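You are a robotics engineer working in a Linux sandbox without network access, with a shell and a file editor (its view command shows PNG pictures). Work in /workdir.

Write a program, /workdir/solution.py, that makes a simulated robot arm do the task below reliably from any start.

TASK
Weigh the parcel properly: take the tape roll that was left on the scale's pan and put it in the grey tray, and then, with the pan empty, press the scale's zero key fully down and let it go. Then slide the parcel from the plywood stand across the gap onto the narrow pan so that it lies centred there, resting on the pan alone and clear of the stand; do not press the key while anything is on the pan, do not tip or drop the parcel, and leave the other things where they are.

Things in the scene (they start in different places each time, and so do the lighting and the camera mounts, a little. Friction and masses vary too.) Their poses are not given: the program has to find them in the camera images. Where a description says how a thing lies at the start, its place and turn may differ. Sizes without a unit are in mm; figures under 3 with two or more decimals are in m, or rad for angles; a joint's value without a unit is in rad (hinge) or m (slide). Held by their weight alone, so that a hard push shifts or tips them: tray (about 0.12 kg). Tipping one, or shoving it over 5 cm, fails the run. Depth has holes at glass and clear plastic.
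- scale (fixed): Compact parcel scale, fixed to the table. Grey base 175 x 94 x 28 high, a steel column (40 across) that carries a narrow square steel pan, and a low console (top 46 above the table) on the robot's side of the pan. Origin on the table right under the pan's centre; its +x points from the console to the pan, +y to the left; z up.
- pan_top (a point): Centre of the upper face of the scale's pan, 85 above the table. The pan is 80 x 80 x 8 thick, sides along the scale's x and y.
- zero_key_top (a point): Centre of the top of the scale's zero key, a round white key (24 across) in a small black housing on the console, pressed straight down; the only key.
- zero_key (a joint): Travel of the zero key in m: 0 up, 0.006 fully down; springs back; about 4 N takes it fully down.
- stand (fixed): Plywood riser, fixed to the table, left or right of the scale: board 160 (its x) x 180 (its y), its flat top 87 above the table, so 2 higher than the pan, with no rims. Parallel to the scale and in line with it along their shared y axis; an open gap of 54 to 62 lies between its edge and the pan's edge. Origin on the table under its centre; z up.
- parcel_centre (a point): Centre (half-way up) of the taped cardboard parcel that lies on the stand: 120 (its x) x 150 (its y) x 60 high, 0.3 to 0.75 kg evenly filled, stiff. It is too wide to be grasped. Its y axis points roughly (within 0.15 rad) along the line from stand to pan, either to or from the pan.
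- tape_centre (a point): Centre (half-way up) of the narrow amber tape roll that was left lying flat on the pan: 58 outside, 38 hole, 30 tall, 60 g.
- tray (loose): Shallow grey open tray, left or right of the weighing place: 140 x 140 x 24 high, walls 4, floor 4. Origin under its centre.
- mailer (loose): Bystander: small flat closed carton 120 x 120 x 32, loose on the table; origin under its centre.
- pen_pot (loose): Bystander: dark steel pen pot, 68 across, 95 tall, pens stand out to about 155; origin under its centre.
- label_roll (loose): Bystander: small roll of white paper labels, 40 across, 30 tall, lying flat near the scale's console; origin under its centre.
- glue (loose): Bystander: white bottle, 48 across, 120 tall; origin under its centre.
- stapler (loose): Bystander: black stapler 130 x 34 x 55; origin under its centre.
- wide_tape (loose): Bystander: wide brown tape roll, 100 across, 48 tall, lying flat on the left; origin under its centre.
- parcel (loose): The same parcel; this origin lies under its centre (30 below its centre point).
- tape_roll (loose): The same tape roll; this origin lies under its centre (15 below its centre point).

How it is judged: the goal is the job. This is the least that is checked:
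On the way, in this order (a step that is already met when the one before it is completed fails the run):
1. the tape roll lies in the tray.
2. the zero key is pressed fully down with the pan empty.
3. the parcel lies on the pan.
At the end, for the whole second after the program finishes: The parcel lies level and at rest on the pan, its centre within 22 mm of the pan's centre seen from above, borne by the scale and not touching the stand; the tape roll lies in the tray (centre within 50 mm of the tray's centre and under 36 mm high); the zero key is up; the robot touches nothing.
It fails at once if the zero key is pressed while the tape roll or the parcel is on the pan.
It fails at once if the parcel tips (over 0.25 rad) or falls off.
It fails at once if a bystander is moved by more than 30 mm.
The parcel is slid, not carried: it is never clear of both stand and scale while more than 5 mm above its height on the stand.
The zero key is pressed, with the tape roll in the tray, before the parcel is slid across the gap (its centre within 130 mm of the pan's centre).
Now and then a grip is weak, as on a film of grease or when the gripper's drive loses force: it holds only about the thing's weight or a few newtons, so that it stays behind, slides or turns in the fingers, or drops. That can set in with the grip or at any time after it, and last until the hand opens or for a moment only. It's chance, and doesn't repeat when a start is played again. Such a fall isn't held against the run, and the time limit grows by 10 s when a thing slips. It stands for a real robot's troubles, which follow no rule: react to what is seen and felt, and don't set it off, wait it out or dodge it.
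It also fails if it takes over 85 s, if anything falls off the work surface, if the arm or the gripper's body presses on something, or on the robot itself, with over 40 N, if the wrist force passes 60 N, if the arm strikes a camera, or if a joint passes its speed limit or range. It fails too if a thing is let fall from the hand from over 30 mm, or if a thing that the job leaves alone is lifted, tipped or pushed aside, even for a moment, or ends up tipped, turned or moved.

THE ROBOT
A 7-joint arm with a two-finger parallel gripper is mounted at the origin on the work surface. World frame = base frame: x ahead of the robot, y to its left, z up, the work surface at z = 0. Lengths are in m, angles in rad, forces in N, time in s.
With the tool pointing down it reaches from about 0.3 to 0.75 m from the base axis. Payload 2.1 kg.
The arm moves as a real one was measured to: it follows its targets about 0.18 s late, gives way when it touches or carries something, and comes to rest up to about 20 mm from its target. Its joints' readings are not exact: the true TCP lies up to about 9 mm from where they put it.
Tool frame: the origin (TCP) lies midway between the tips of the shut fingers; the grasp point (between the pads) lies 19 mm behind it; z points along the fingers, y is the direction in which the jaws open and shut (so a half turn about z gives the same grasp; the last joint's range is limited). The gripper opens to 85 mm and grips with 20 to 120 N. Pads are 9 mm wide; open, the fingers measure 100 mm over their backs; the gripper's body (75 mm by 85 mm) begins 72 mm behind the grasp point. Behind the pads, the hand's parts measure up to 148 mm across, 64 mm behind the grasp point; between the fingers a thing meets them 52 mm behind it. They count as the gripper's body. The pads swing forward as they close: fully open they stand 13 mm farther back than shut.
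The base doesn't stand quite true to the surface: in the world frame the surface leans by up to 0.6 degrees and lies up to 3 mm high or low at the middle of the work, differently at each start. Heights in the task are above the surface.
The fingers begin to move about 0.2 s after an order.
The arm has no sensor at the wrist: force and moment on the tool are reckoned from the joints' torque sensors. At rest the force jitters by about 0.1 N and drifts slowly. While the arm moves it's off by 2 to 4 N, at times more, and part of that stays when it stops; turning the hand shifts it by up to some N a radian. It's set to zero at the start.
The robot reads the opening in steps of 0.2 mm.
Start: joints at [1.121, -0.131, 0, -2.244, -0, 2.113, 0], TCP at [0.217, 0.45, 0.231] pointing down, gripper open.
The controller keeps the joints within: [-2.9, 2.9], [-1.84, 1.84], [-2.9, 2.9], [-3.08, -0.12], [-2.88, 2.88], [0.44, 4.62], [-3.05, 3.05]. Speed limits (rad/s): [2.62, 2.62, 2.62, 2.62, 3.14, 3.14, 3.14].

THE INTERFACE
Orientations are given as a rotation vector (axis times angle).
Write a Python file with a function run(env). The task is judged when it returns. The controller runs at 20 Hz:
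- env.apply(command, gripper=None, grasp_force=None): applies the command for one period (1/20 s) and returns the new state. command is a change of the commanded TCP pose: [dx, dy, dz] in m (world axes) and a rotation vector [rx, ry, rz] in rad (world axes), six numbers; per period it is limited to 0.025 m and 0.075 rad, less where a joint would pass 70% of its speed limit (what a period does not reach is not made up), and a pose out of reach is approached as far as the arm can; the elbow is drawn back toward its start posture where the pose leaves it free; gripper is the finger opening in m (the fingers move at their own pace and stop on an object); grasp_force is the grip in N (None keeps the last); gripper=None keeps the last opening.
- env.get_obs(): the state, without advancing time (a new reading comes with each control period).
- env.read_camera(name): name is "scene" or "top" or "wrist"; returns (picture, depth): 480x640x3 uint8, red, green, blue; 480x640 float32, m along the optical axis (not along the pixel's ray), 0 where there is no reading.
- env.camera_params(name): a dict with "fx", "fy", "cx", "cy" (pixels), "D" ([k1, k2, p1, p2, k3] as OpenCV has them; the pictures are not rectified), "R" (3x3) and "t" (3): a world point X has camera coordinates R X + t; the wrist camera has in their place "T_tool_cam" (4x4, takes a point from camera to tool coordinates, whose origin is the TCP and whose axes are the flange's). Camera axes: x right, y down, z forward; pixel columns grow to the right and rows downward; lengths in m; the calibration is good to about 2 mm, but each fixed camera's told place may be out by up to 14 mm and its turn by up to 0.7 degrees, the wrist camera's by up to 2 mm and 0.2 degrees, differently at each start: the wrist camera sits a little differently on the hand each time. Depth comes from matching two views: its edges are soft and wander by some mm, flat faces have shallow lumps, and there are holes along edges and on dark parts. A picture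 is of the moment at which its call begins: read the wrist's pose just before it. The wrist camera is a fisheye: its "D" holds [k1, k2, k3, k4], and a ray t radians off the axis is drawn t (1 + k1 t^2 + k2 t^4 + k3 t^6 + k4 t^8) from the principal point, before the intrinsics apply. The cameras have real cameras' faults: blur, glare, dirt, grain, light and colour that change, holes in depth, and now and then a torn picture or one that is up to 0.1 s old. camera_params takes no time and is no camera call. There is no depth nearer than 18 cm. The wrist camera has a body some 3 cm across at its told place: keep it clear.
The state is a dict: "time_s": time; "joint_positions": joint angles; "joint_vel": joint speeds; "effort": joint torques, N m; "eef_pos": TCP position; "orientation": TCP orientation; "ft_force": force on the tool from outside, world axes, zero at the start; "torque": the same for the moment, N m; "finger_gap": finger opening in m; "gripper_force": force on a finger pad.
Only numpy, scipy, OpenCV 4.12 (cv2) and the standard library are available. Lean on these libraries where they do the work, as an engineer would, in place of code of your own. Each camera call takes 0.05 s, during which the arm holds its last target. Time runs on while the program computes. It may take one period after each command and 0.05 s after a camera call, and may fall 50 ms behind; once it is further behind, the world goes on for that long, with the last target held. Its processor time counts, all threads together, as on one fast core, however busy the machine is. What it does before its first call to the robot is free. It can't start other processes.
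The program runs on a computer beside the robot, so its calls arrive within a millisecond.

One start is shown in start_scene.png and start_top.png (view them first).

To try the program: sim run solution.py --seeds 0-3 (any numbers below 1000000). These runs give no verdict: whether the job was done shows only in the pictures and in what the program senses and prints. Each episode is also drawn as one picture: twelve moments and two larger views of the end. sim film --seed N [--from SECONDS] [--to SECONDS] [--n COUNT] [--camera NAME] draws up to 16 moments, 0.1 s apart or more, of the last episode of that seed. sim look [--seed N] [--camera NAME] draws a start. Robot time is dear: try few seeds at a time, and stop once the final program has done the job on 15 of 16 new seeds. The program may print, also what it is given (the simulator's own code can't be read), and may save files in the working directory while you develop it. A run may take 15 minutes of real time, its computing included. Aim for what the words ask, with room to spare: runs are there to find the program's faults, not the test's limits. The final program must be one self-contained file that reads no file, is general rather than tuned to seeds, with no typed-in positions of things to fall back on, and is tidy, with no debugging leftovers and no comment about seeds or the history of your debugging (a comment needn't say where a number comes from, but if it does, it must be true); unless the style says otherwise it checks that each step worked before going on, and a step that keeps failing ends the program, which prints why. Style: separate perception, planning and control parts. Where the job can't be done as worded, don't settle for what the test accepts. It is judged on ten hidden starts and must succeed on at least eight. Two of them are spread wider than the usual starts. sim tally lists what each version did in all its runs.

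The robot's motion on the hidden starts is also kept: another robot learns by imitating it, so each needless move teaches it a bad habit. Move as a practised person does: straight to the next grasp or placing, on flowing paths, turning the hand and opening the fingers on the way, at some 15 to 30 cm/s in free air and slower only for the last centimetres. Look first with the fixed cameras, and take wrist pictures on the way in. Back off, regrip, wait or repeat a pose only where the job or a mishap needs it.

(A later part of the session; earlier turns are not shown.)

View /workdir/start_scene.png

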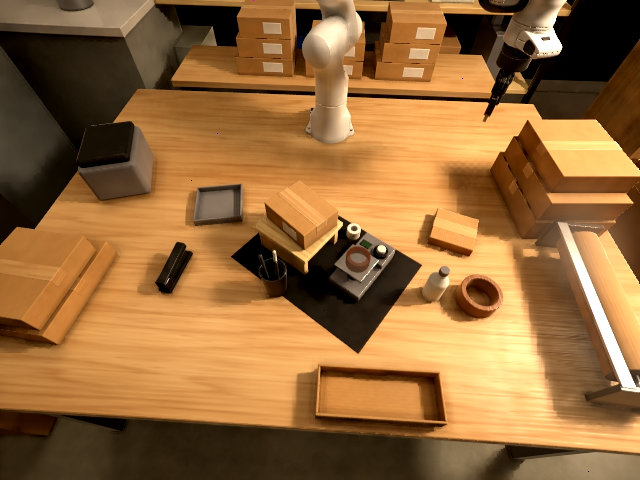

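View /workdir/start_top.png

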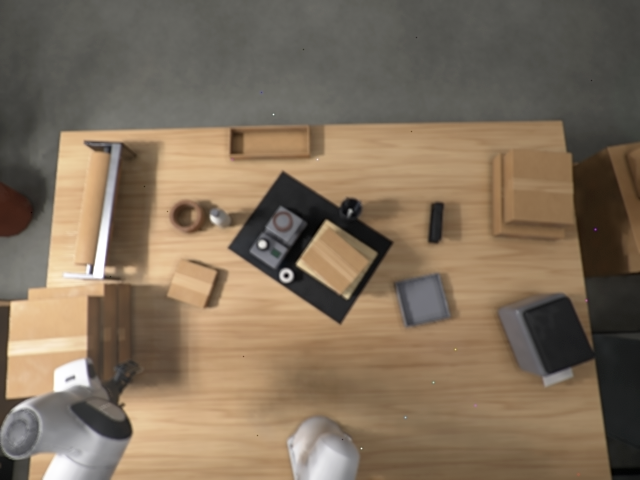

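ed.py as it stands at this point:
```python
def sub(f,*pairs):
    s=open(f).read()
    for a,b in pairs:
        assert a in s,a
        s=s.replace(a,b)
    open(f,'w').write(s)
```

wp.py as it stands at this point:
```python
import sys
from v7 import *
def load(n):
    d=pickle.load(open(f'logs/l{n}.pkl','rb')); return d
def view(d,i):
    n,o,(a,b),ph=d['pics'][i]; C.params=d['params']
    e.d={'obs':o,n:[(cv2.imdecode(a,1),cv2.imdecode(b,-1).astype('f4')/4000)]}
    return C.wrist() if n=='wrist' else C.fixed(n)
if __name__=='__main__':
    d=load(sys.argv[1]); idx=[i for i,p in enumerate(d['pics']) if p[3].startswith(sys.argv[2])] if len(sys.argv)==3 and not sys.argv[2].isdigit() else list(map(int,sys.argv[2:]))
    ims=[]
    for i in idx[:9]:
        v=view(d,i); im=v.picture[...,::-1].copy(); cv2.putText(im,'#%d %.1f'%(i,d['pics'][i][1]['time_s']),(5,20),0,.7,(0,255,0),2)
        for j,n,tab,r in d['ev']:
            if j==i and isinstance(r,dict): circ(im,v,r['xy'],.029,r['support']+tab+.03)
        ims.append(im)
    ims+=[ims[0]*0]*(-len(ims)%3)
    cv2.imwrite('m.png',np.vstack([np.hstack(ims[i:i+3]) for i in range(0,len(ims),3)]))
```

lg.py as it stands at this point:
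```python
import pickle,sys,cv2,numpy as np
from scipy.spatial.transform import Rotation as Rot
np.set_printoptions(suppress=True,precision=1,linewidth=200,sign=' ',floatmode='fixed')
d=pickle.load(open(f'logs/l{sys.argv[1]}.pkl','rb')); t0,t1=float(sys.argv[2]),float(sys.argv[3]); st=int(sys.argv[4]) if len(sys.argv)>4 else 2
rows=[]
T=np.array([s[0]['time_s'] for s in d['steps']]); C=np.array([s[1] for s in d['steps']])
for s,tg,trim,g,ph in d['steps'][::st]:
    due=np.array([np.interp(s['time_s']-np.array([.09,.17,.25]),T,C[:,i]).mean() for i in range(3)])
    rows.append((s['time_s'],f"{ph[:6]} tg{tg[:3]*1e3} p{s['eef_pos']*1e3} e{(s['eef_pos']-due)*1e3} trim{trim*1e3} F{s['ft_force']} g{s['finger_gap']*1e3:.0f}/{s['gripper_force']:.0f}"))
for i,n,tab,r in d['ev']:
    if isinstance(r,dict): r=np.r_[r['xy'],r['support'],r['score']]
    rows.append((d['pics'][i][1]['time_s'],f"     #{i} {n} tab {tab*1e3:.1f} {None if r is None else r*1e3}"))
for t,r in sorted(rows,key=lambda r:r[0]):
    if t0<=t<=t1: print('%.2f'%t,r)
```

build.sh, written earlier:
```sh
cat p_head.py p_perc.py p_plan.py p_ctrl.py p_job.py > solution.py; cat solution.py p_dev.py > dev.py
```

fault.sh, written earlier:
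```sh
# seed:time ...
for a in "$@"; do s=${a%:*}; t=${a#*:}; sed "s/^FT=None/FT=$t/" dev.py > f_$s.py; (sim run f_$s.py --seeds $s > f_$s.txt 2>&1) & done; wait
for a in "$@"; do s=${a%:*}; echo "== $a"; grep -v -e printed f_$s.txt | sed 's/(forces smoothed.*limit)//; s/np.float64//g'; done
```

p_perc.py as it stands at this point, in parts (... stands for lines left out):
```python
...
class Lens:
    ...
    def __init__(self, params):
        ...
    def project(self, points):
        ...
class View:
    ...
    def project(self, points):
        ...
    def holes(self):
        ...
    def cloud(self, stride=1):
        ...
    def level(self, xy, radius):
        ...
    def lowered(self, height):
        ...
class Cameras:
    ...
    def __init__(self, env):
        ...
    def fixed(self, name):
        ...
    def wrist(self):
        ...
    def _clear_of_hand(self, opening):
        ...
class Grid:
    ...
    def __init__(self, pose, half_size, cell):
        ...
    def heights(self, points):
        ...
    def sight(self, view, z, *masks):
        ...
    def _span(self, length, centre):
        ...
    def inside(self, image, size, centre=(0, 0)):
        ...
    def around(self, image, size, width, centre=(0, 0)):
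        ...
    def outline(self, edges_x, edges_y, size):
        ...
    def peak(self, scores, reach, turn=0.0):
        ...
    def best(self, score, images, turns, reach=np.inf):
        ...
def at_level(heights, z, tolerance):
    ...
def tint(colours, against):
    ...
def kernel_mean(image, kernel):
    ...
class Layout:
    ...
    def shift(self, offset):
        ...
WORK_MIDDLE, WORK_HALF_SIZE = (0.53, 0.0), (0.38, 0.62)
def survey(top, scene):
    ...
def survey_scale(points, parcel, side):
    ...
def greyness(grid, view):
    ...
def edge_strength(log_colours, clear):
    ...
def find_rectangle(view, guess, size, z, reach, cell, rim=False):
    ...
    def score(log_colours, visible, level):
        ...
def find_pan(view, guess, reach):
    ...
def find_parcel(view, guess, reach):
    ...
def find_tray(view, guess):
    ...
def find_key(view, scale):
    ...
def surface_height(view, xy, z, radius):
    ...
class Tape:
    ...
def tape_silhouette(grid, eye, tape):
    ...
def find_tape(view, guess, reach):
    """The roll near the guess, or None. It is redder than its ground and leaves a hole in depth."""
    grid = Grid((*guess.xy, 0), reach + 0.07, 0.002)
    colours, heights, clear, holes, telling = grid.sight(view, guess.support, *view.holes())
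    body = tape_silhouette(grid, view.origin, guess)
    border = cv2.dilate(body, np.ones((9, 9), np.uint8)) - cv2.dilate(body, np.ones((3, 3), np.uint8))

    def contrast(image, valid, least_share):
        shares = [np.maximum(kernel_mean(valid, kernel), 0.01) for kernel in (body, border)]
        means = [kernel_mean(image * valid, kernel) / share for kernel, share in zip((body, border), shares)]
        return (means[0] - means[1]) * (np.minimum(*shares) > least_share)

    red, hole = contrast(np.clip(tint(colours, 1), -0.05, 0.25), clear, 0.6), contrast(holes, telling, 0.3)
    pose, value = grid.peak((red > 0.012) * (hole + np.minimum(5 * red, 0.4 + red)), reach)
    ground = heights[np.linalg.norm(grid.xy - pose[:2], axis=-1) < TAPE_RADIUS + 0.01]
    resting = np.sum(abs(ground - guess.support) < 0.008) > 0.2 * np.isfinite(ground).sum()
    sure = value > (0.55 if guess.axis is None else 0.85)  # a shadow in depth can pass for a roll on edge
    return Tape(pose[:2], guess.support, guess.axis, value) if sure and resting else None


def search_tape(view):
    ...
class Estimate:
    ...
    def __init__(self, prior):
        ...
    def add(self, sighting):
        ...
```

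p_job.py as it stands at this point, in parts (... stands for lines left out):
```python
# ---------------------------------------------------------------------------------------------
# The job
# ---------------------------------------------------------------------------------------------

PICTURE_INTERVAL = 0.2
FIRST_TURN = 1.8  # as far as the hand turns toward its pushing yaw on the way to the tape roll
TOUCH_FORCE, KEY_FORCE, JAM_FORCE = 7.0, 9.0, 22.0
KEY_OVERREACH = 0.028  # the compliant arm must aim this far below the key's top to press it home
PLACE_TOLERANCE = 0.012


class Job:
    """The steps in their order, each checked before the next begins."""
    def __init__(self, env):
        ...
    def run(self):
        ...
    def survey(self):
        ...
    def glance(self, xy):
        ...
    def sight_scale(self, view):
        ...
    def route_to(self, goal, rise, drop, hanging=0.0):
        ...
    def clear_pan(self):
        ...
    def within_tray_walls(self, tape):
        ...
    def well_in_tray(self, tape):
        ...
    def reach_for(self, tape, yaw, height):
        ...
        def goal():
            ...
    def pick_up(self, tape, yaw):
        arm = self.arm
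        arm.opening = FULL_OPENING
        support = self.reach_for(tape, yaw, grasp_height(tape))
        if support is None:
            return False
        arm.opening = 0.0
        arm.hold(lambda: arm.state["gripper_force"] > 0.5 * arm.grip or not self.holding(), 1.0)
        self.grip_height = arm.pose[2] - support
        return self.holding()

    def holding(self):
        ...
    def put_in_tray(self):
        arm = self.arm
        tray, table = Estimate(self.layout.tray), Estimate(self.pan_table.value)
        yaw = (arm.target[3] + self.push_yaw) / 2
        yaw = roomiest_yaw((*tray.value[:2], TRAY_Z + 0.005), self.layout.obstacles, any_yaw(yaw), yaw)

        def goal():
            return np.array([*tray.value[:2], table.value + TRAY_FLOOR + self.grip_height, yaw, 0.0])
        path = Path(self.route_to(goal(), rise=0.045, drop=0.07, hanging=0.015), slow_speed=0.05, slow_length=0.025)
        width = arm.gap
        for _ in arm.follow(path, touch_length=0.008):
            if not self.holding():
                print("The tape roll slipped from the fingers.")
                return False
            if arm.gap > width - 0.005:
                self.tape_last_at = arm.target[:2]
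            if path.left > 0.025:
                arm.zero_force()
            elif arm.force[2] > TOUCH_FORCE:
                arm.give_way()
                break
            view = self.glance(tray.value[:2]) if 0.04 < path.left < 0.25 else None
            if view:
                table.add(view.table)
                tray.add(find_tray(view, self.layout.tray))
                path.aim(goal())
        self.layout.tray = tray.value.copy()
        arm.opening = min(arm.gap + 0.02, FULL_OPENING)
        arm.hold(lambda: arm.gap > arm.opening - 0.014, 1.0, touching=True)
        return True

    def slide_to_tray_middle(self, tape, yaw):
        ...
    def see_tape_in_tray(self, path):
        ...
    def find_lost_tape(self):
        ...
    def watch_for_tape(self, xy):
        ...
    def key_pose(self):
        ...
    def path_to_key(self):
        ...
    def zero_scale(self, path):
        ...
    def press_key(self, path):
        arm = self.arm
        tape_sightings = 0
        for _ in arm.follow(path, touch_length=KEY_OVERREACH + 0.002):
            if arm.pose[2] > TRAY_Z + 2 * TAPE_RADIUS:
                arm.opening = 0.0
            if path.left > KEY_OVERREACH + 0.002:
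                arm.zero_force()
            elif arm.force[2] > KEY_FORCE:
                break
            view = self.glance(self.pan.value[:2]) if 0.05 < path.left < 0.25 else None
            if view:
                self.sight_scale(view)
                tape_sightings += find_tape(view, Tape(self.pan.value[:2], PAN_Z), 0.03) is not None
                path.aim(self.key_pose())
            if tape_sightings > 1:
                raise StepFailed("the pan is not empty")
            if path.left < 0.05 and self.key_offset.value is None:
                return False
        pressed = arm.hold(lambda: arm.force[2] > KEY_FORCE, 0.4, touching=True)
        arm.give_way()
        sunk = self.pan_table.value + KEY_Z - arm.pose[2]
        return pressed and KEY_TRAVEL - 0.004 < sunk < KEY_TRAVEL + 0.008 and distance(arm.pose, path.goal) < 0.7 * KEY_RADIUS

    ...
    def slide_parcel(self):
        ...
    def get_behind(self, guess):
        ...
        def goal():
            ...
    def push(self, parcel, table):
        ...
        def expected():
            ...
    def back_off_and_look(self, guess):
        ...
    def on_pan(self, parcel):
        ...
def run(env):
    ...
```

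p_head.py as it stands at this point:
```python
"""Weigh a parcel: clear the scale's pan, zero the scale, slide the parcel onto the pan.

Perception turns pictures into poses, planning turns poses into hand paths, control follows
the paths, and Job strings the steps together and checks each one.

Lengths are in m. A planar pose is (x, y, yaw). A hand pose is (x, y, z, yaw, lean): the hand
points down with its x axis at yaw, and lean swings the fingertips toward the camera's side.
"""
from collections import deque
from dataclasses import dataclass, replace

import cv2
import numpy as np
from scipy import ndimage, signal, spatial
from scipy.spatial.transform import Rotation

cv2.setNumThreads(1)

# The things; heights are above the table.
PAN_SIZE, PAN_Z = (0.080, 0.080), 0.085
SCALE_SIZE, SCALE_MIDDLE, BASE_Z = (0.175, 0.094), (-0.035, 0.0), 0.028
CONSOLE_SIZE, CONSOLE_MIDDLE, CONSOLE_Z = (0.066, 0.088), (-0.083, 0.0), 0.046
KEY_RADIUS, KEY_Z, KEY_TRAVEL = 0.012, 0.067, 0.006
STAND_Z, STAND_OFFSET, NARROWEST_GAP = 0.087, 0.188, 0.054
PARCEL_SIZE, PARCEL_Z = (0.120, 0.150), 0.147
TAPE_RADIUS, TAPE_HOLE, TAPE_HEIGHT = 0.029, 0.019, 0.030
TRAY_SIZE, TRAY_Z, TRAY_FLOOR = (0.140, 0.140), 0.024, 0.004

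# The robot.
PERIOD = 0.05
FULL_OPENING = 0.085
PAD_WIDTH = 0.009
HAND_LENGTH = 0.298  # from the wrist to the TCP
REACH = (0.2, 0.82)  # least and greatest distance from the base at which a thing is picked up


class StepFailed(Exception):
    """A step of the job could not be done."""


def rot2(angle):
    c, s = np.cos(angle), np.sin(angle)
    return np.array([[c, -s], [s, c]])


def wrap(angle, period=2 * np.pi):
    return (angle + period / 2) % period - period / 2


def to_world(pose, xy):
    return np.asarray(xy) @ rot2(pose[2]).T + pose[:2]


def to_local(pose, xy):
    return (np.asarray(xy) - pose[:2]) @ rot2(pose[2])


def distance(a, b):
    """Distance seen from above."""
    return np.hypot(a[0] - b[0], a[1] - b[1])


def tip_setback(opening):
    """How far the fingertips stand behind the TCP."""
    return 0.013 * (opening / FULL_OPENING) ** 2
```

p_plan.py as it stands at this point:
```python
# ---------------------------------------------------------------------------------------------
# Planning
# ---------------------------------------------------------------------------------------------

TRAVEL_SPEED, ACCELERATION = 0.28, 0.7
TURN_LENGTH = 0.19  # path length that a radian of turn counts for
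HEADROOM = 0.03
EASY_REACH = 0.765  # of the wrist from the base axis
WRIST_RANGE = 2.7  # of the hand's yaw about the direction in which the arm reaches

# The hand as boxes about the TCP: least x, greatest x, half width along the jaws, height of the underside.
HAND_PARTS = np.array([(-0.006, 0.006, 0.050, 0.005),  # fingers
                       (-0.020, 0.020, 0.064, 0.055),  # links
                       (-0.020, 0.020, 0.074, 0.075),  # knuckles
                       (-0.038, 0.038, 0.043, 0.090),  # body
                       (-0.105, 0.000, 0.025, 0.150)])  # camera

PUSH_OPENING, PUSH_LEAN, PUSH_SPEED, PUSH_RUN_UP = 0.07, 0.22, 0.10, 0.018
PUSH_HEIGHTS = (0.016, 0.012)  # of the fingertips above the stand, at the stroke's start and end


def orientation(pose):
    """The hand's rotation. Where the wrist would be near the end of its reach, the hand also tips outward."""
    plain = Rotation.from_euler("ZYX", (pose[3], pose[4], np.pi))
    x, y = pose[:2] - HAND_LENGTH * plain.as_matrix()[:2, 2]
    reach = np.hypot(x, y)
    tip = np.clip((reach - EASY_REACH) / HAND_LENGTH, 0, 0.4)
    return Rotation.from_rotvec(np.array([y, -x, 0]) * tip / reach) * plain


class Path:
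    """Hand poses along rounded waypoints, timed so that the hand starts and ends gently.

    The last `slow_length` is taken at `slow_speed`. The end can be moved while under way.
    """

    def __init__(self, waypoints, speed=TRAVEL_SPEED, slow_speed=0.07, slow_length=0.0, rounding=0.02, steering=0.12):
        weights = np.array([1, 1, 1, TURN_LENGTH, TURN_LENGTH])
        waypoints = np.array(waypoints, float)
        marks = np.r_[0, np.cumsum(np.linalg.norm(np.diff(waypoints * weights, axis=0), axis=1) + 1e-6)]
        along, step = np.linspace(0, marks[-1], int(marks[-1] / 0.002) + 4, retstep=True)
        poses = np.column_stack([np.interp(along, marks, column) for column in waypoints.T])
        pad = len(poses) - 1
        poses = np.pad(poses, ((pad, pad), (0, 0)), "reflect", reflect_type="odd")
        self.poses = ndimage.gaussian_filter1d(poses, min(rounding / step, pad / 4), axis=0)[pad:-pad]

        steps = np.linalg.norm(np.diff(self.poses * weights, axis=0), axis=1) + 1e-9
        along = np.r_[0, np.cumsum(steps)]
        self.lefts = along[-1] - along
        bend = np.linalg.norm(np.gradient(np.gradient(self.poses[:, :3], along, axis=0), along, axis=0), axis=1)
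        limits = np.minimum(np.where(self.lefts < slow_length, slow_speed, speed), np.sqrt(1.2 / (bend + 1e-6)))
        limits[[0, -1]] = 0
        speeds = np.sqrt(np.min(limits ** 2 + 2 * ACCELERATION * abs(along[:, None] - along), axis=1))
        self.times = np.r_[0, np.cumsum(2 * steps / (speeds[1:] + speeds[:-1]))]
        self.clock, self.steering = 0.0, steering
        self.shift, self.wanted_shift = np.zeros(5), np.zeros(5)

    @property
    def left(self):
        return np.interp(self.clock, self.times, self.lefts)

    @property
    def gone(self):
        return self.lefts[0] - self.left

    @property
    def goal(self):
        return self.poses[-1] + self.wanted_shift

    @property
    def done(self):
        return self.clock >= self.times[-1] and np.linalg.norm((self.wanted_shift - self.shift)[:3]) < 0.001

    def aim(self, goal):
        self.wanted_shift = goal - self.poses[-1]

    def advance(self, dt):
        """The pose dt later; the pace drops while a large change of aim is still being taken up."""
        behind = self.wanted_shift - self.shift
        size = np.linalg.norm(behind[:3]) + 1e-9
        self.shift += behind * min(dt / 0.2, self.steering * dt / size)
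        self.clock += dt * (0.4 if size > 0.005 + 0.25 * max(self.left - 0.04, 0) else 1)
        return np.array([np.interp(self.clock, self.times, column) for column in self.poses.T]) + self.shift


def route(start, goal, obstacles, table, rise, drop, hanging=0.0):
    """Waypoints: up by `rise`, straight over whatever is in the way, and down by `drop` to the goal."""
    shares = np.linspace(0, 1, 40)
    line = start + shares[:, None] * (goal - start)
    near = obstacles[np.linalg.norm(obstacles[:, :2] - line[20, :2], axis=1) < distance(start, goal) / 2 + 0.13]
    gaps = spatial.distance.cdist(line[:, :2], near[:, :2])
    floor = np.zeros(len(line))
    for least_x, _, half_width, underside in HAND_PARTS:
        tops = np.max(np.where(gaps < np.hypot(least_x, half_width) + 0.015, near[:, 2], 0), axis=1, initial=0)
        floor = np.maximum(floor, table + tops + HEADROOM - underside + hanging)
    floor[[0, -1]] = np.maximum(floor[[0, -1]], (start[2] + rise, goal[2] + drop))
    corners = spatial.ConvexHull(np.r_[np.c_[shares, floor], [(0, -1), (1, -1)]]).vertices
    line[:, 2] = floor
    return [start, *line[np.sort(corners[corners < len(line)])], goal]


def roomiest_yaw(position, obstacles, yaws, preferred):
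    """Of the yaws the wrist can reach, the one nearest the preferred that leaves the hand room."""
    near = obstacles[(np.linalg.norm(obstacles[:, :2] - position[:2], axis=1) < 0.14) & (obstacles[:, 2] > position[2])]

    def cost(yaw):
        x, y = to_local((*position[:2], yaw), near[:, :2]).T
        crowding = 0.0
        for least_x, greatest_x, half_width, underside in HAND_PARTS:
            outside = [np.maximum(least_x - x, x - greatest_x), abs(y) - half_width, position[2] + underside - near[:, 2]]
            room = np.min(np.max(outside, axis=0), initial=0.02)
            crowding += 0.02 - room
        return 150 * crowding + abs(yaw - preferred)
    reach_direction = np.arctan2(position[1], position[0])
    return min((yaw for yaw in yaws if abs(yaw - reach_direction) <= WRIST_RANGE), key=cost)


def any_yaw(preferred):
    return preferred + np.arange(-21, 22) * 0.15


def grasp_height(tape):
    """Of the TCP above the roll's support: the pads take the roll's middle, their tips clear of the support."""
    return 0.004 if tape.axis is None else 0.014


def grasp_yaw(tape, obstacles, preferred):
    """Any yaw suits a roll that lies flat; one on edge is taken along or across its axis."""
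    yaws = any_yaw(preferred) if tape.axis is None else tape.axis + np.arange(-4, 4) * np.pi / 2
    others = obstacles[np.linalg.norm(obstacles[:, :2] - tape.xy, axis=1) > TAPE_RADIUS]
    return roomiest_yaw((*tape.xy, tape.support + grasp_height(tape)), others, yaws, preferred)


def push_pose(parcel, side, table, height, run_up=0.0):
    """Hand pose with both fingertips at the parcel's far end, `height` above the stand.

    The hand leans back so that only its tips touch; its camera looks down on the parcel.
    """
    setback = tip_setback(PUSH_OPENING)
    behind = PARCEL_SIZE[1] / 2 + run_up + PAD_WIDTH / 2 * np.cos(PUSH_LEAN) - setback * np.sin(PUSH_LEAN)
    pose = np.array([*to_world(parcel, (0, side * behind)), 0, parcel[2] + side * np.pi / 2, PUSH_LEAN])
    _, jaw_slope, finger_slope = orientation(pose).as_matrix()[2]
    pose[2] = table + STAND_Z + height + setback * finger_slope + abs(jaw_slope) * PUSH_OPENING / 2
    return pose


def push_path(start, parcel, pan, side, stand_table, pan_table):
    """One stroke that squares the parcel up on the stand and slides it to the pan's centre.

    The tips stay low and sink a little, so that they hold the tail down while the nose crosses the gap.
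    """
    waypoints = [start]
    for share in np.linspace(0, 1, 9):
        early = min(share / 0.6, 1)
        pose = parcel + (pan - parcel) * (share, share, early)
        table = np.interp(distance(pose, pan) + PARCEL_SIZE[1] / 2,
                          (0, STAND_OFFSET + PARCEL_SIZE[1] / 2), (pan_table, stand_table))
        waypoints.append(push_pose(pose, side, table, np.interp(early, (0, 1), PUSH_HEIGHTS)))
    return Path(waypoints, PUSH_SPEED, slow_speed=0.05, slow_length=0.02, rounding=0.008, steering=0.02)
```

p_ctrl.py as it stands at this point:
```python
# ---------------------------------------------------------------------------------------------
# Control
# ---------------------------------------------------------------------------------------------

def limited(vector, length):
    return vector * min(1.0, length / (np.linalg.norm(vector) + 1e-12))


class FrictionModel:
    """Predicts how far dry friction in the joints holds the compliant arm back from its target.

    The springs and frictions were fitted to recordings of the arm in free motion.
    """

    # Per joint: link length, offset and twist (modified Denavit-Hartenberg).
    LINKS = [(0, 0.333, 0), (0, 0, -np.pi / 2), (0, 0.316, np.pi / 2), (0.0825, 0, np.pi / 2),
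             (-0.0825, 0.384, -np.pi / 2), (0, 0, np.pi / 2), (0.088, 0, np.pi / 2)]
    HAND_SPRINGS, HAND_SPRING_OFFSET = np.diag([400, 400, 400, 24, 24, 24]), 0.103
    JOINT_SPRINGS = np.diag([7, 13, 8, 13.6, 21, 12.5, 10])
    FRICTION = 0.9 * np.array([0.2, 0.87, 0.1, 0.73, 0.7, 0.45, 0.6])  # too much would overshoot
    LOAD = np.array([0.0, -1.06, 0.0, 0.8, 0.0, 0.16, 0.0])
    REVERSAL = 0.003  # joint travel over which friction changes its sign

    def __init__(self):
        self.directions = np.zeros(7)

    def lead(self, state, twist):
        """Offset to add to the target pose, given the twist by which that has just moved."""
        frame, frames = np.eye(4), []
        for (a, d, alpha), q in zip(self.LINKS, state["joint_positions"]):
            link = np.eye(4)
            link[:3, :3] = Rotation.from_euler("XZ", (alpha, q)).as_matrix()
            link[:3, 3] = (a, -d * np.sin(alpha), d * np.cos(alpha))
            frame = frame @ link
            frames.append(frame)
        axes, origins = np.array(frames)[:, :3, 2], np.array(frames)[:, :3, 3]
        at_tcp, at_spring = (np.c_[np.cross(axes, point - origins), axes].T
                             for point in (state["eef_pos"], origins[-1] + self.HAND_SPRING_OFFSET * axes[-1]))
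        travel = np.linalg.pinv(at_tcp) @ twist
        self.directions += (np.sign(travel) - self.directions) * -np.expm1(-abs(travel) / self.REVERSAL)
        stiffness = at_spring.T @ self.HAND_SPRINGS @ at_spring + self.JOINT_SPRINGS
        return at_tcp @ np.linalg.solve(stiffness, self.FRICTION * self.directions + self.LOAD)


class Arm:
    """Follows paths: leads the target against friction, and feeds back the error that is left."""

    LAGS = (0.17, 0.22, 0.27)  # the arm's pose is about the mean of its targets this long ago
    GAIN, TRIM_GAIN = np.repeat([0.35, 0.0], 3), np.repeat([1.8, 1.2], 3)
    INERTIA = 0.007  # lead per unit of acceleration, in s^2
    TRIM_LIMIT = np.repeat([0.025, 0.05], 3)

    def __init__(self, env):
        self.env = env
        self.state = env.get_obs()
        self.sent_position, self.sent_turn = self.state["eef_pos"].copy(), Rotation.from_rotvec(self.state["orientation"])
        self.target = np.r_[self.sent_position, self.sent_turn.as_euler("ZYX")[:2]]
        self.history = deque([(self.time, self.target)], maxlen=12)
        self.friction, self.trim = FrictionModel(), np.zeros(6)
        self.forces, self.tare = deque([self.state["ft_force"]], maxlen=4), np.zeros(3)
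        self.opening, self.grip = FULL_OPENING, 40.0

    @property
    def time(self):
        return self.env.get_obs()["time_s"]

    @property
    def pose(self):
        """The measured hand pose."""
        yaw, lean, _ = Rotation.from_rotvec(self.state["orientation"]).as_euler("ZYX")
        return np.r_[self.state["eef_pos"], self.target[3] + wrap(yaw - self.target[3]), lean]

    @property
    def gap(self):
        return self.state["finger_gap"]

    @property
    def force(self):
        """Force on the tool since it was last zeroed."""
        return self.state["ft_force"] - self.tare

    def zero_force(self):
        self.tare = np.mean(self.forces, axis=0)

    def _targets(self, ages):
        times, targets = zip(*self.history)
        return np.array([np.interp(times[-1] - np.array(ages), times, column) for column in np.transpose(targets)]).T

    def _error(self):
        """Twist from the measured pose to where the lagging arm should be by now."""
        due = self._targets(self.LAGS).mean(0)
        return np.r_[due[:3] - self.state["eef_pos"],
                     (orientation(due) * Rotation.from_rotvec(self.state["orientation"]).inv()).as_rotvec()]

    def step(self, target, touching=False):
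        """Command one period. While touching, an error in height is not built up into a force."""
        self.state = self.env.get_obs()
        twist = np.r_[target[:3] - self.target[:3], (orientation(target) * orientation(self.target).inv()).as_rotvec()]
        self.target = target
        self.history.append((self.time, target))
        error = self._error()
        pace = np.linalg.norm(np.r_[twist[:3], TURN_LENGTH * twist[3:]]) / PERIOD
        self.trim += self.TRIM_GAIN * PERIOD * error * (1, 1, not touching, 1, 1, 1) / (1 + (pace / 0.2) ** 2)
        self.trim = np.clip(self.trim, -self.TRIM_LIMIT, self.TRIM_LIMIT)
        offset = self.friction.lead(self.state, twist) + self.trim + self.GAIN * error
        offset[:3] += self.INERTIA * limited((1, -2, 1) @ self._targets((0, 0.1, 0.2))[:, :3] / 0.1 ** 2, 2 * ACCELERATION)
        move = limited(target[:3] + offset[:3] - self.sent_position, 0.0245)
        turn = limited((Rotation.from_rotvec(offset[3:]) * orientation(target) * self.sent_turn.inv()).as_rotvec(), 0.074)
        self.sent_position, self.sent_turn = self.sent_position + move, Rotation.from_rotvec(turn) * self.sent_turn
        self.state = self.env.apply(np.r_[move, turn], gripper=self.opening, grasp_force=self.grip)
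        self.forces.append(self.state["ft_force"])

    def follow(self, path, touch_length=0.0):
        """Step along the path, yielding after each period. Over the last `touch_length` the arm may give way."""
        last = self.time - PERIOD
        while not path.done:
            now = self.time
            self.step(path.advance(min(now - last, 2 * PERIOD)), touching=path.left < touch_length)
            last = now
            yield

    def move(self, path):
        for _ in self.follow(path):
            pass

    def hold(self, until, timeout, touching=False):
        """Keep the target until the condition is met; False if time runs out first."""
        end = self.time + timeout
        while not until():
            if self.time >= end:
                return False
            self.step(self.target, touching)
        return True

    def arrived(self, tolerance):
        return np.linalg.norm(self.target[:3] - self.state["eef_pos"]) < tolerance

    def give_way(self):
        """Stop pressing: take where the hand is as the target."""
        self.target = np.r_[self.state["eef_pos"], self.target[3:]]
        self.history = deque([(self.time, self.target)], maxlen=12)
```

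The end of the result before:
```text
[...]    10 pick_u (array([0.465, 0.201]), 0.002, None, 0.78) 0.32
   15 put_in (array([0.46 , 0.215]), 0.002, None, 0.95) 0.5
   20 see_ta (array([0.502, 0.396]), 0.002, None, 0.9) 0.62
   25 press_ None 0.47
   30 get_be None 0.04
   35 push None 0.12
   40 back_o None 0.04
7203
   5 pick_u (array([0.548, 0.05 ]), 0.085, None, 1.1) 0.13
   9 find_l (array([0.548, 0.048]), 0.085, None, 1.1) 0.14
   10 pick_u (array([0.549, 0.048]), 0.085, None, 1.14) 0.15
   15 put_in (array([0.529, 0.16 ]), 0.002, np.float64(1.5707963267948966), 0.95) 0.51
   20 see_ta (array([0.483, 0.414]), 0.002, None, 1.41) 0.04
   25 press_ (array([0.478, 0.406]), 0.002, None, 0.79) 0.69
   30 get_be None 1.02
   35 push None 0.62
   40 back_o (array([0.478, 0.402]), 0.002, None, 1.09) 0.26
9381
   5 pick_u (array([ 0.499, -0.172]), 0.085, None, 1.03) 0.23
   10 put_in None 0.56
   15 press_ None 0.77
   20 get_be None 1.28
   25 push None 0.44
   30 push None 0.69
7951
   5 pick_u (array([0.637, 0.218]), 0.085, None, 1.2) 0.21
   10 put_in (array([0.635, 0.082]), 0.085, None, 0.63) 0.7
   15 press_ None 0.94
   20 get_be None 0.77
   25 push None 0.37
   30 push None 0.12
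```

```bash
cd /workdir; python3 - <<'E'
from ed import sub
sub('p_perc.py',("(0.55 if guess.axis","(0.5 if guess.axis"))
sub('p_job.py',("tape_sightings += find_tape(view, Tape(self.pan.value[:2], PAN_Z), 0.03) is not None","tape = find_tape(view, Tape(self.pan.value[:2], PAN_Z), 0.03)\n                tape_sightings += tape is not None and tape.score > 0.8"))
E
sh build.sh; sh fault.sh 10:1.6 11:0.4 12:0.6 13:0.3
```

```text
== 10:1.6
seed 10: ran (23.24 s, 0.49 s of it while the program computed)
  peaks : {'wrist_N': 14.01, 'joint_speed': 0.42}
     0.29- 4.39 pick_up True  
    The tape roll slipped from the fingers.
     4.39- 6.84 put_in_tray False  
     6.84- 8.27 find_lost_tape Tape(xy=array([0.439 , 0.4861]), support=0.002, axis=None, score=0.5819919109344482)  
     8.27-11.77 slide_to_tray_middle True  
    11.77-12.37 see_tape_in_tray True  
    12.37-15.77 press_key True sunk 0.0061 off 0.0012 
    15.77-18.22 get_behind (array([ 0.6443, -0.1131, -0.283 ]), (0.002798780388198367))  
    18.22-20.72 push [ 0.6779  0.0664 -0.1376]  
    20.72-21.77 back_off_and_look [ 0.6796  0.0641 -0.1376]  ('rel', array([ 1.9721, -3.819 ]), (0.002))
    Done: the tape roll is in the tray, the scale is zeroed and the parcel is on the pan.
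    {'pic:pan': 4, 'pic:key': 4, 'pic:tape': 3, 'put:tray': 4, 'fin:tape': 2, 'fin:tray': 1, 'sli:tape': 6, 'see:tape': 1, 'pre:pan': 1, 'pre:key': 1, 'get:parcel': 4, 'pus:parcel': 7, 'bac:parcel': 3}
    logs/l6341.pkl
seed 10 drawn, picture: /workdir/pics/film_36_10.png
1 run
== 11:0.4
seed 11: stopped at 9.50 s: the force at the wrist passed 60 N (9.5 s, 0.33 s of it while the program computed)
  peaks : {'wrist_N': 60.49, 'joint_speed': 0.3}
     0.42- 4.33 pick_up True  
    The tape roll slipped from the fingers.
     4.33- 5.53 put_in_tray False  
     5.53- 6.47 find_lost_tape Tape(xy=array([ 0.5232, -0.0393]), support=0.002, axis=None, score=1.0083776712417603)  
     6.47- 8.82 pick_up True  
seed 11 drawn, picture: /workdir/pics/film_33_11.png
1 run
== 12:0.6
seed 12: ran (24.77 s, 1.17 s of it while the program computed)
  peaks : {'wrist_N': 16.47, 'joint_speed': 0.39}
     0.40- 3.95 pick_up True  
    The tape roll slipped from the fingers.
     3.95- 5.35 put_in_tray False  
     5.35- 6.84 find_lost_tape Tape(xy=array([0.4926, 0.2754]), support=0.002, axis=(2.617993877991494), score=1.306809425354004)  
     6.84- 8.29 pick_up True  
    The tape roll slipped from the fingers.
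     8.29- 8.99 put_in_tray False  
     8.99-10.48 find_lost_tape Tape(xy=array([0.4936, 0.2749]), support=0.002, axis=(2.0943951023931953), score=1.3397095203399658)  
    10.48-12.53 pick_up True  
    12.53-14.73 put_in_tray True  
    14.73-15.13 see_tape_in_tray True  
    15.13-17.08 press_key True sunk 0.0111 off 0.0017 
    17.08-19.58 get_behind (array([0.556 , 0.0082, 0.1665]), (0.007617564551281603))  
    19.58-22.18 push [0.5332 0.2045 0.1646]  
    22.18-23.23 back_off_and_look [0.5348 0.2068 0.1646]  ('rel', array([0.7643, 0.3277]), (0.002))
    Done: the tape roll is in the tray, the scale is zeroed and the parcel is on the pan.
    {'pic:pan': 4, 'pic:key': 4, 'pic:tape': 16, 'put:tray': 11, 'fin:tape': 53, 'fin:tray': 2, 'see:tape': 1, 'pre:pan': 1, 'get:parcel': 4, 'pus:parcel': 7, 'bac:parcel': 3}
    logs/l76.pkl
seed 12 drawn, picture: /workdir/pics/film_35_12.png
1 run
== 13:0.3
seed 13: ran (20.78 s, 0.53 s of it while the program computed)
  peaks : {'wrist_N': 11.79, 'joint_speed': 0.35}
     0.38- 4.13 pick_up True  
    The tape roll slipped from the fingers.
     4.13- 5.18 put_in_tray False  
     5.18- 6.59 find_lost_tape Tape(xy=array([0.5656, 0.1996]), support=0.046, axis=None, score=1.3620879650115967)  
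     6.59- 8.39 pick_up True  
     8.39-10.79 put_in_tray True  
    10.79-11.19 see_tape_in_tray True  
    11.19-13.24 press_key True sunk 0.0097 off 0.0021 
    13.24-15.74 get_behind (array([ 0.5765, -0.0028, -0.3165]), (0.005366242644383741))  
    15.74-18.24 push [ 0.6424  0.171  -0.3362]  
    18.24-19.34 back_off_and_look [ 0.6443  0.1703 -0.3362]  ('rel', array([ 2.6606, -1.4632]), (0.002))
    Done: the tape roll is in the tray, the scale is zeroed and the parcel is on the pan.
    {'pic:pan': 4, 'pic:key': 4, 'pic:tape': 9, 'put:tray': 7, 'fin:tape': 2, 'fin:tray': 1, 'see:tape': 1, 'pre:pan': 1, 'pre:key': 1, 'get:parcel': 4, 'pus:parcel': 7, 'bac:parcel': 3}
    logs/l42.pkl
seed 13 drawn, picture: /workdir/pics/film_34_13.png
1 run
```

```bash
cd /workdir; sim film --seed 11 --from 6.5 --to 9.5 --n 8 --camera wrist; python3 wp.py 76 8 10 11 12 13 14 15 19 22; python3 lg.py 76 7.6 9.0 2 | grep -v '#'
```

View /workdir/pics/film_33_11.png

View /workdir/m.png

```text
picture: /workdir/pics/part_1_11.png
7.64 pick_u tg[ 493.6  276.5   84.7] p[ 493.0  278.3  129.4] e[ 0.9 -0.0  3.6] trim[ 0.7 -0.3 -0.7] F[-1.3  1.2  1.2] g85/0
7.79 pick_u tg[ 492.6  276.4   60.7] p[ 494.3  276.6   94.8] e[ 0.9 -0.1  4.1] trim[ 0.7 -0.3 -0.9] F[-0.6  2.1 -0.1] g85/0
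7.89 pick_u tg[ 492.2  276.4   52.6] p[ 493.3  276.3   74.5] e[ 0.2 -0.2  2.8] trim[ 0.6 -0.3 -1.7] F[-0.4  0.3  0.0] g85/0
8.04 pick_u tg[ 491.9  276.4   42.1] p[ 492.1  276.9   53.2] e[-0.3  0.4 -1.2] trim[ 0.6 -0.3 -1.8] F[-0.9  1.7  1.3] g85/0
8.14 pick_u tg[ 491.8  276.4   35.1] p[ 492.1  277.3   44.8] e[ 0.1  0.9 -2.2] trim[ 0.6 -0.4 -1.6] F[-1.1  1.5  0.8] g85/0
8.24 pick_u tg[ 491.7  276.4   28.1] p[ 492.2  277.4   38.1] e[ 0.4  0.9 -1.8] trim[ 0.6 -0.5 -1.2] F[-0.9  2.3 -0.2] g85/0
8.34 put_in tg[ 492.3  277.3   36.7] p[ 492.8  277.7   36.2] e[ 1.0  1.2  3.2] trim[ 0.6 -0.6 -1.1] F[-2.3  1.1  1.3] g85/0
8.44 put_in tg[ 492.3  277.3   43.2] p[ 493.4  278.1   36.5] e[ 1.5  1.4  4.9] trim[ 0.5 -0.7 -1.2] F[-1.4  1.4 -0.1] g85/0
8.54 put_in tg[ 492.3  277.3   57.2] p[ 492.5  277.7   38.4] e[ 0.4  0.7  2.6] trim[ 0.3 -0.8 -1.3] F[-1.0  1.4 -0.8] g79/1
8.69 put_in tg[ 490.6  277.6   90.6] p[ 490.2  276.1   52.1] e[-2.1 -1.1 -3.4] trim[ 0.3 -0.8 -1.3] F[-1.1  2.2 -1.2] g57/0
8.79 put_in tg[ 489.3  278.7  113.5] p[ 489.7  276.1   67.7] e[-1.8 -1.4 -7.0] trim[ 0.5 -0.7 -1.0] F[-1.1  2.4 -1.6] g42/0
8.94 put_in tg[ 483.0  288.2  129.6] p[ 489.8  277.2  101.7] e[ 0.7 -2.0 -5.4] trim[ 0.6 -0.6 -0.4] F[-0.9  2.0  1.3] g19/0
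```

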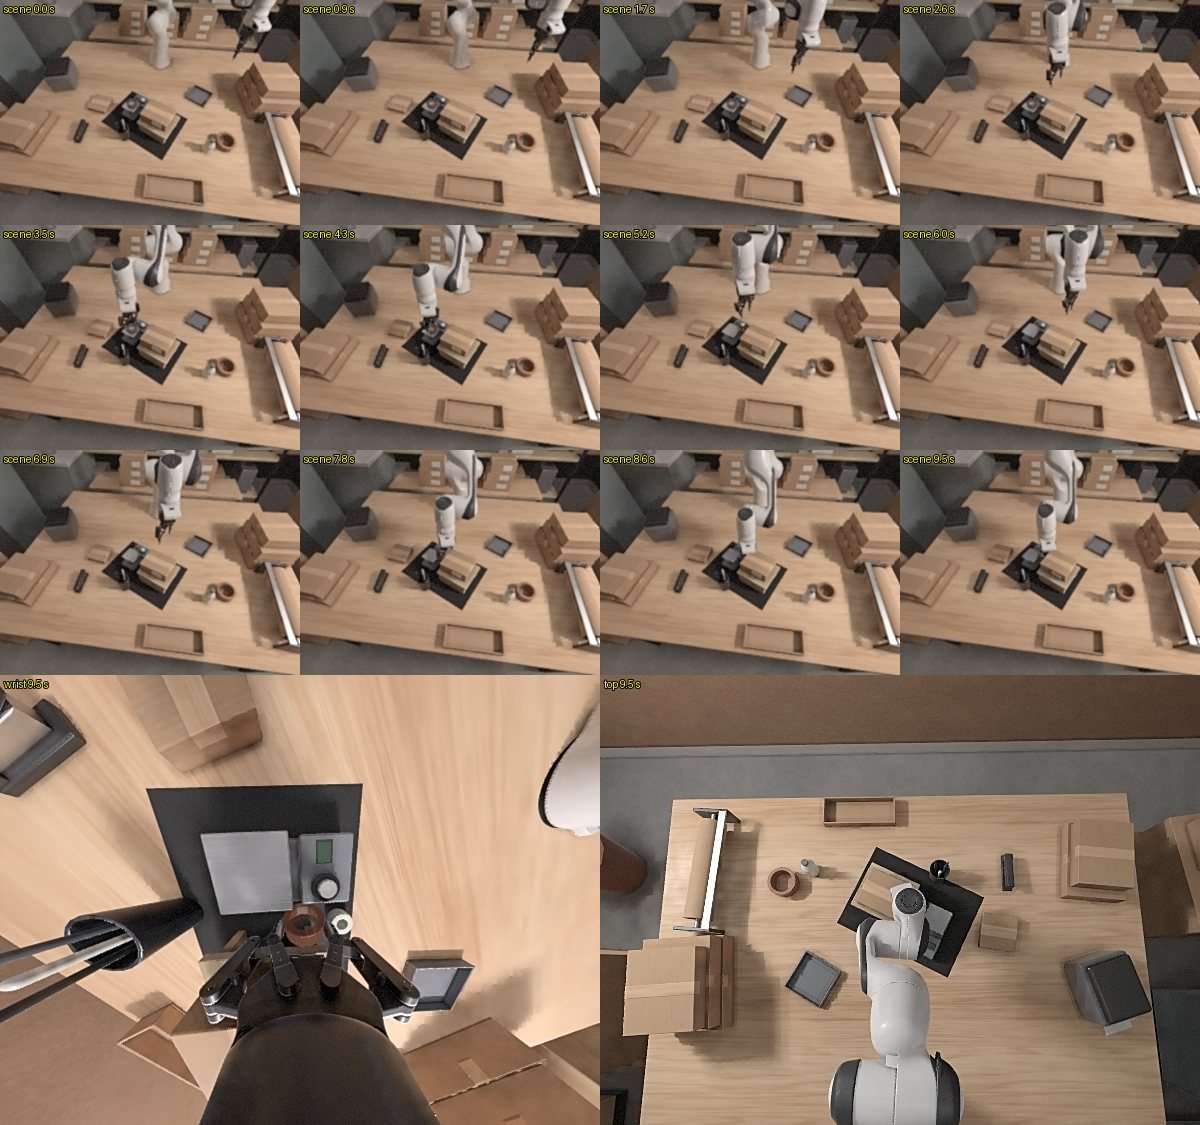

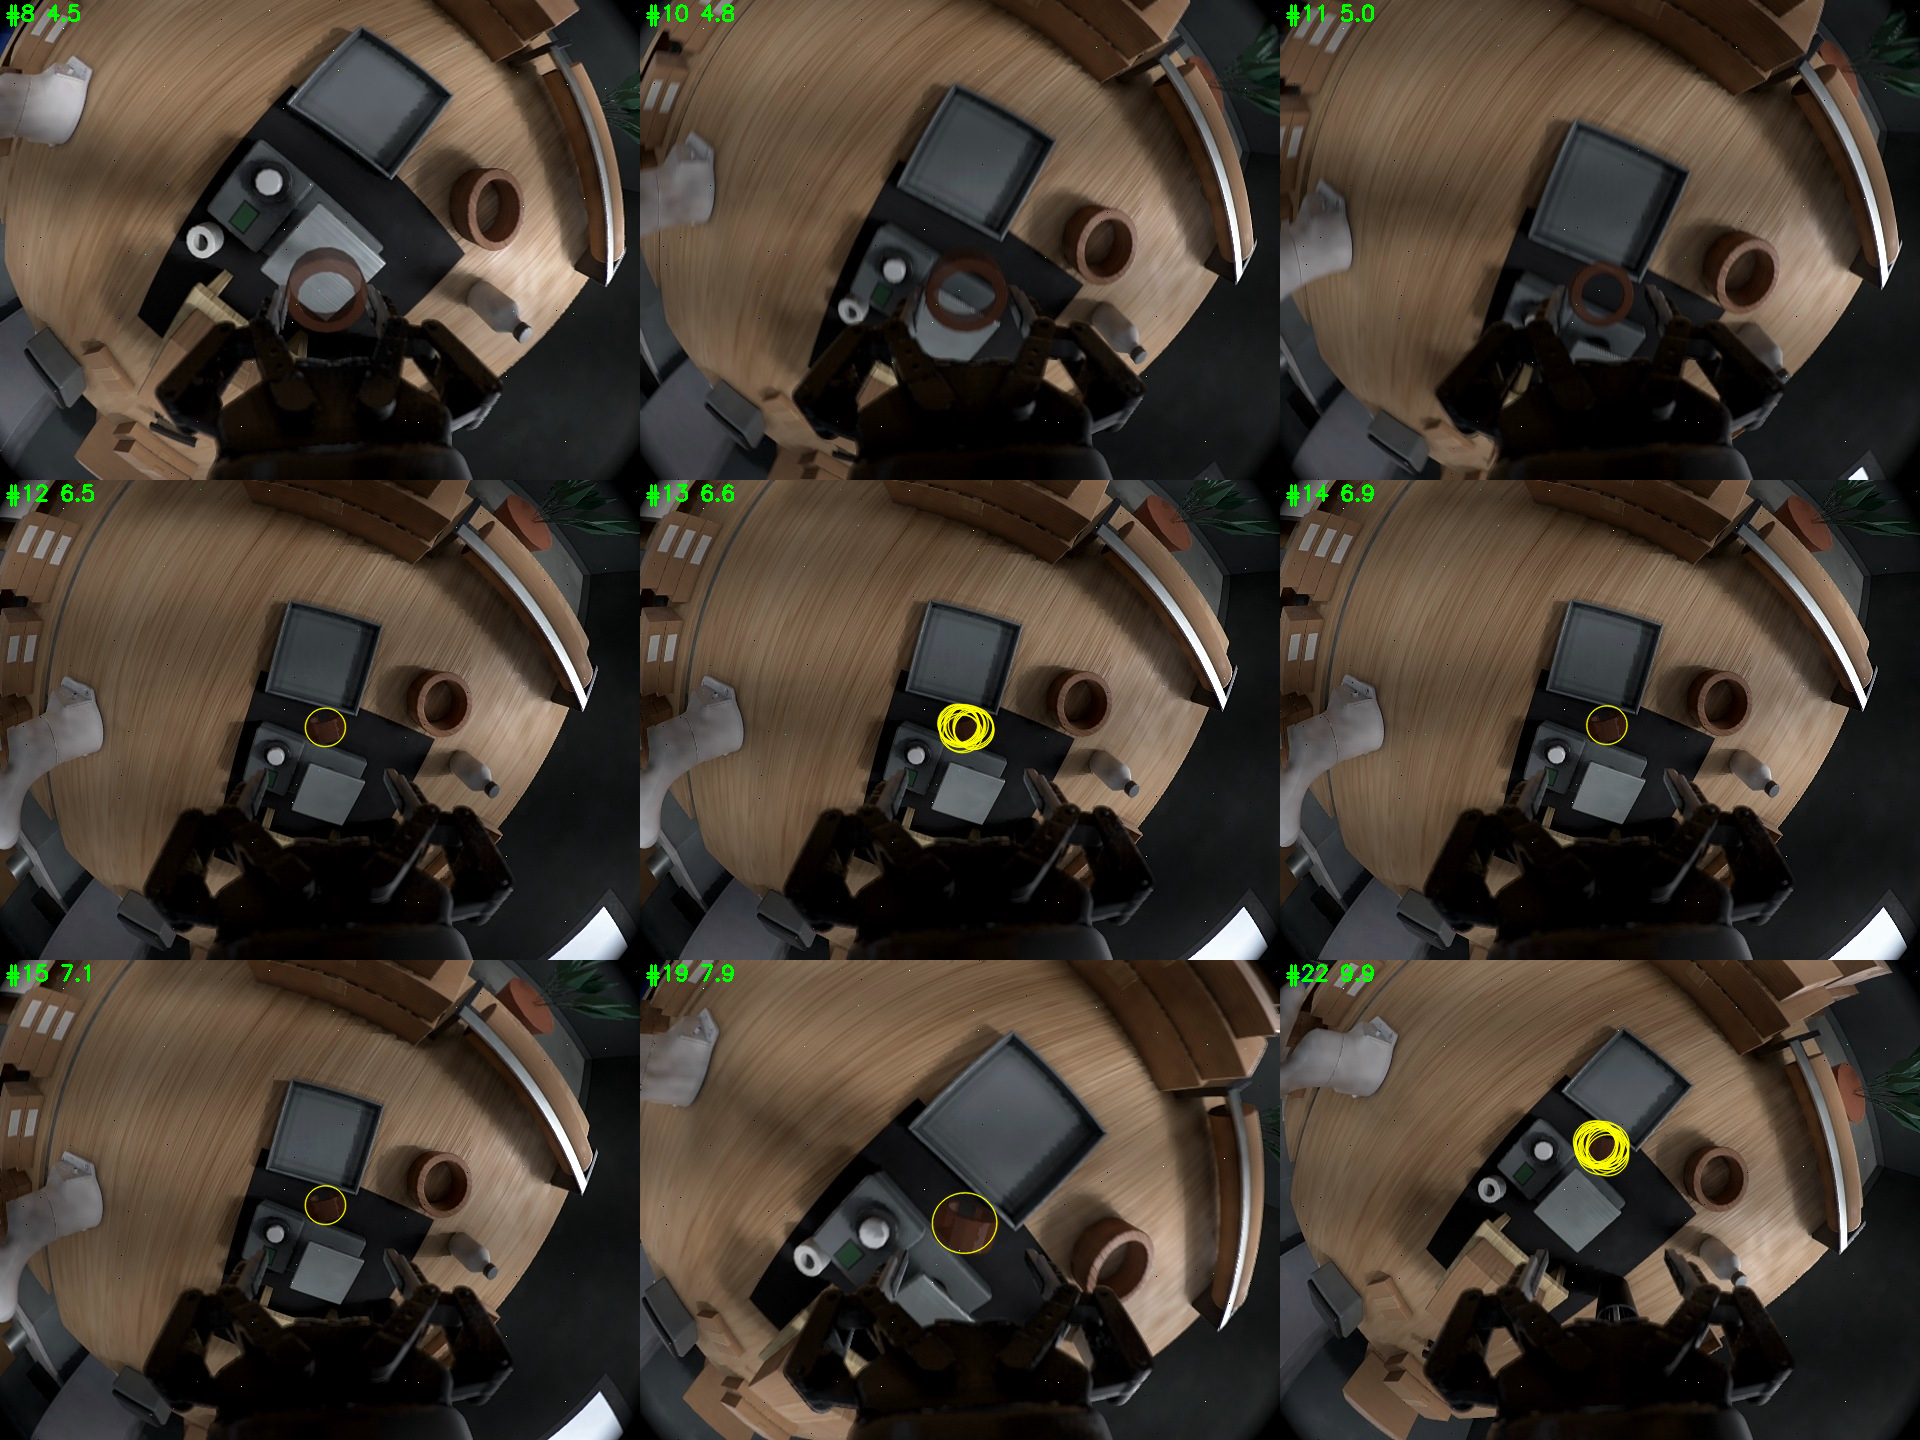

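```bash
cd /workdir; python3 - <<'E'
from ed import sub
sub('p_head.py',("STAND_Z, STAND_OFFSET, NARROWEST_GAP = 0.087,","STAND_SIZE, STAND_Z, STAND_OFFSET, NARROWEST_GAP = (0.160, 0.180), 0.087,"))
sub('p_plan.py',('''def push_pose(''','''def way_out(hand, tape_height, scale, side):
    """Waypoints that bring a held roll out from under the stand's board, where it cannot go straight up."""
    stand = np.r_[to_world(scale, (0, side * STAND_OFFSET)), scale[2]]
    place, free = to_local(stand, hand[:2]), np.divide(STAND_SIZE, 2) + TAPE_RADIUS + 0.008
    if tape_height > BASE_Z + 0.01 or np.any(abs(place) > free):
        return [hand]
    axis = np.argmin(free - abs(place))
    if axis == 1 and side * place[1] < 0:
        place[0] = -free[0]  # along the gap beside the scale, toward the robot
    else:
        place[axis] = np.sign(place[axis]) * free[axis]
    raised = hand + (0, 0, max(0.036 - tape_height, 0.005), 0, 0)
    return [hand, raised, np.r_[to_world(stand, place), raised[2:]]]


def push_pose('''))
sub('p_job.py',('''        arm.hold(lambda: arm.state["gripper_force"] > 0.5 * arm.grip or not self.holding(), 1.0)
        self.grip_height = arm.pose[2] - support
        return self.holding()
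''','''        widest = 2 * TAPE_RADIUS + 0.008
        arm.hold(lambda: (arm.gap < widest and arm.state["gripper_force"] > 0.5 * arm.grip) or not self.holding(), 1.0)
        self.grip_height = arm.pose[2] - support
        if arm.gap > widest or not self.holding():
            return False
        waypoints = way_out(arm.target, tape.support, self.pan.value, self.side)
        if len(waypoints) > 1:
            arm.zero_force()
            for _ in arm.follow(Path(waypoints, speed=0.08, rounding=0.005)):
                self.check_not_caught()
        return True

    def check_not_caught(self):
        if np.linalg.norm(self.arm.force) > CAUGHT_FORCE:
            self.arm.give_way()
            self.arm.step(self.arm.target)
            raise StepFailed("the tape roll caught on something")
'''),
("        width = arm.gap\n        for _","        width = arm.gap\n        arm.zero_force()\n        for _"),
('''            if path.left > 0.025:
                arm.zero_force()
''','''            if path.gone < 0.08:
                self.check_not_caught()
            elif path.left > 0.025:
                arm.zero_force()
'''),
("TOUCH_FORCE, KEY_FORCE, JAM_FORCE = 7.0, 9.0, 22.0","TOUCH_FORCE, KEY_FORCE, JAM_FORCE, CAUGHT_FORCE = 7.0, 9.0, 22.0, 35.0"))
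sub('p_ctrl.py',("np.mean(self.forces, axis=0)","np.median(self.forces, axis=0)"),("maxlen=4)","maxlen=5)"))
E
sh build.sh; sh fault.sh 11:0.4 12:0.6 14:0.5 15:0.45
```

```text
== 11:0.4
seed 11: ran (23.57 s, 1.22 s of it while the program computed)
  peaks : {'wrist_N': 20.59, 'joint_speed': 0.43}
     0.27- 4.12 pick_up True  
    The tape roll slipped from the fingers.
     4.12- 5.27 put_in_tray False  
     5.27- 7.13 find_lost_tape Tape(xy=array([ 0.4953, -0.0339]), support=0.002, axis=(1.0471975511965976), score=1.3683812618255615)  
     7.13-10.43 pick_up True  
    10.43-13.28 put_in_tray True  
    13.28-13.68 see_tape_in_tray True  
    13.68-16.33 press_key True sunk 0.0069 off 0.0018 
    16.33-18.68 get_behind (array([ 0.6009,  0.0339, -0.4   ]), (0.00025241922210361267))  
    18.68-21.03 push [ 0.5263 -0.1238 -0.4496]  
    21.03-22.13 back_off_and_look [ 0.5281 -0.1247 -0.4496]  ('rel', array([0.9149, 1.6903]), (-0.003))
    Done: the tape roll is in the tray, the scale is zeroed and the parcel is on the pan.
    {'pic:pan': 6, 'pic:key': 6, 'pic:tape': 13, 'fin:tape': 33, 'fin:tray': 1, 'put:tray': 2, 'see:tape': 1, 'pre:pan': 5, 'pre:key': 5, 'get:parcel': 4, 'pus:parcel': 6, 'bac:parcel': 3}
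    logs/l7003.pkl
seed 11 drawn, picture: /workdir/pics/film_39_11.png
1 run
== 12:0.6
seed 12: ran (21.0 s, 0.8 s of it while the program computed)
  peaks : {'wrist_N': 14.58, 'joint_speed': 0.31}
     0.31- 3.81 pick_up True  
    The tape roll slipped from the fingers.
     3.81- 5.21 put_in_tray False  
     5.21- 6.93 find_lost_tape Tape(xy=array([0.5006, 0.2867]), support=0.002, axis=(2.0943951023931953), score=1.2413663864135742)  
     6.93- 8.83 pick_up True  
     8.83-11.03 put_in_tray True  
    11.03-11.43 see_tape_in_tray True  
    11.43-13.38 press_key True sunk 0.0118 off 0.0005 
    13.38-15.88 get_behind (array([0.5557, 0.0076, 0.1665]), (0.007564406582746215))  
    15.88-18.48 push [0.5346 0.2036 0.1647]  
    18.48-19.53 back_off_and_look [0.5365 0.2039 0.1477]  ('rel', array([ 0.505 , -1.5353]), (-0.015))
    Done: the tape roll is in the tray, the scale is zeroed and the parcel is on the pan.
    {'pic:pan': 4, 'pic:key': 4, 'pic:tape': 8, 'put:tray': 10, 'fin:tape': 30, 'fin:tray': 1, 'see:tape': 1, 'get:parcel': 4, 'pus:parcel': 7, 'bac:parcel': 3}
    logs/l76.pkl
seed 12 drawn, picture: /workdir/pics/film_38_12.png
1 run
== 14:0.5
seed 14: ran (16.58 s, 0.78 s of it while the program computed)
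  peaks : {'wrist_N': 13.82, 'joint_speed': 0.36}
     0.38- 4.42 pick_up True  
    The tape roll slipped from the fingers.
     4.42- 5.72 put_in_tray False  
     5.72- 7.36 find_lost_tape Tape(xy=array([ 0.6057, -0.3055]), support=0.002, axis=None, score=0.5176737308502197)  
     7.36- 9.16 press_key True sunk 0.0085 off 0.0025 
     9.16-11.56 get_behind (array([0.5381, 0.0634, 0.166 ]), (0.004782523263568527))  
    11.56-14.11 push [ 0.5686 -0.1222  0.2466]  
    14.11-15.16 back_off_and_look [ 0.569  -0.1242  0.2466]  ('rel', array([0.1156, 0.9364]), (-0.004))
    Done: the tape roll is in the tray, the scale is zeroed and the parcel is on the pan.
    {'pic:pan': 6, 'pic:key': 6, 'pic:tape': 6, 'put:tray': 5, 'fin:tape': 5, 'fin:tray': 1, 'pre:pan': 4, 'pre:key': 2, 'get:parcel': 4, 'pus:parcel': 7, 'bac:parcel': 3}
    logs/l6142.pkl
seed 14 drawn, picture: /workdir/pics/film_37_14.png
1 run
== 15:0.45
seed 15: ran (30.01 s, 6.66 s of it while the program computed)
  peaks : {'wrist_N': 8.85, 'joint_speed': 0.38}
     0.41- 3.86 pick_up True  
    The tape roll slipped from the fingers.
     3.86- 5.06 put_in_tray False  
     5.06-10.91 find_lost_tape Tape(xy=array([0.4975, 0.2733]), support=0.002, axis=(1.5707963267948966), score=0.865180492401123)  
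    10.91-12.36 pick_up False  
    12.36-17.93 find_lost_tape Tape(xy=array([0.5008, 0.2924]), support=0.002, axis=None, score=0.6265037059783936)  
    17.93-20.03 pick_up False  
    Stopped: the tape roll is nowhere to be seen within reach.
    {'pic:pan': 6, 'pic:key': 5, 'pic:tape': 6, 'fin:tape': 57, 'fin:tray': 2}
    logs/l730.pkl
seed 15 drawn, picture: /workdir/pics/film_40_15.png
1 run
```

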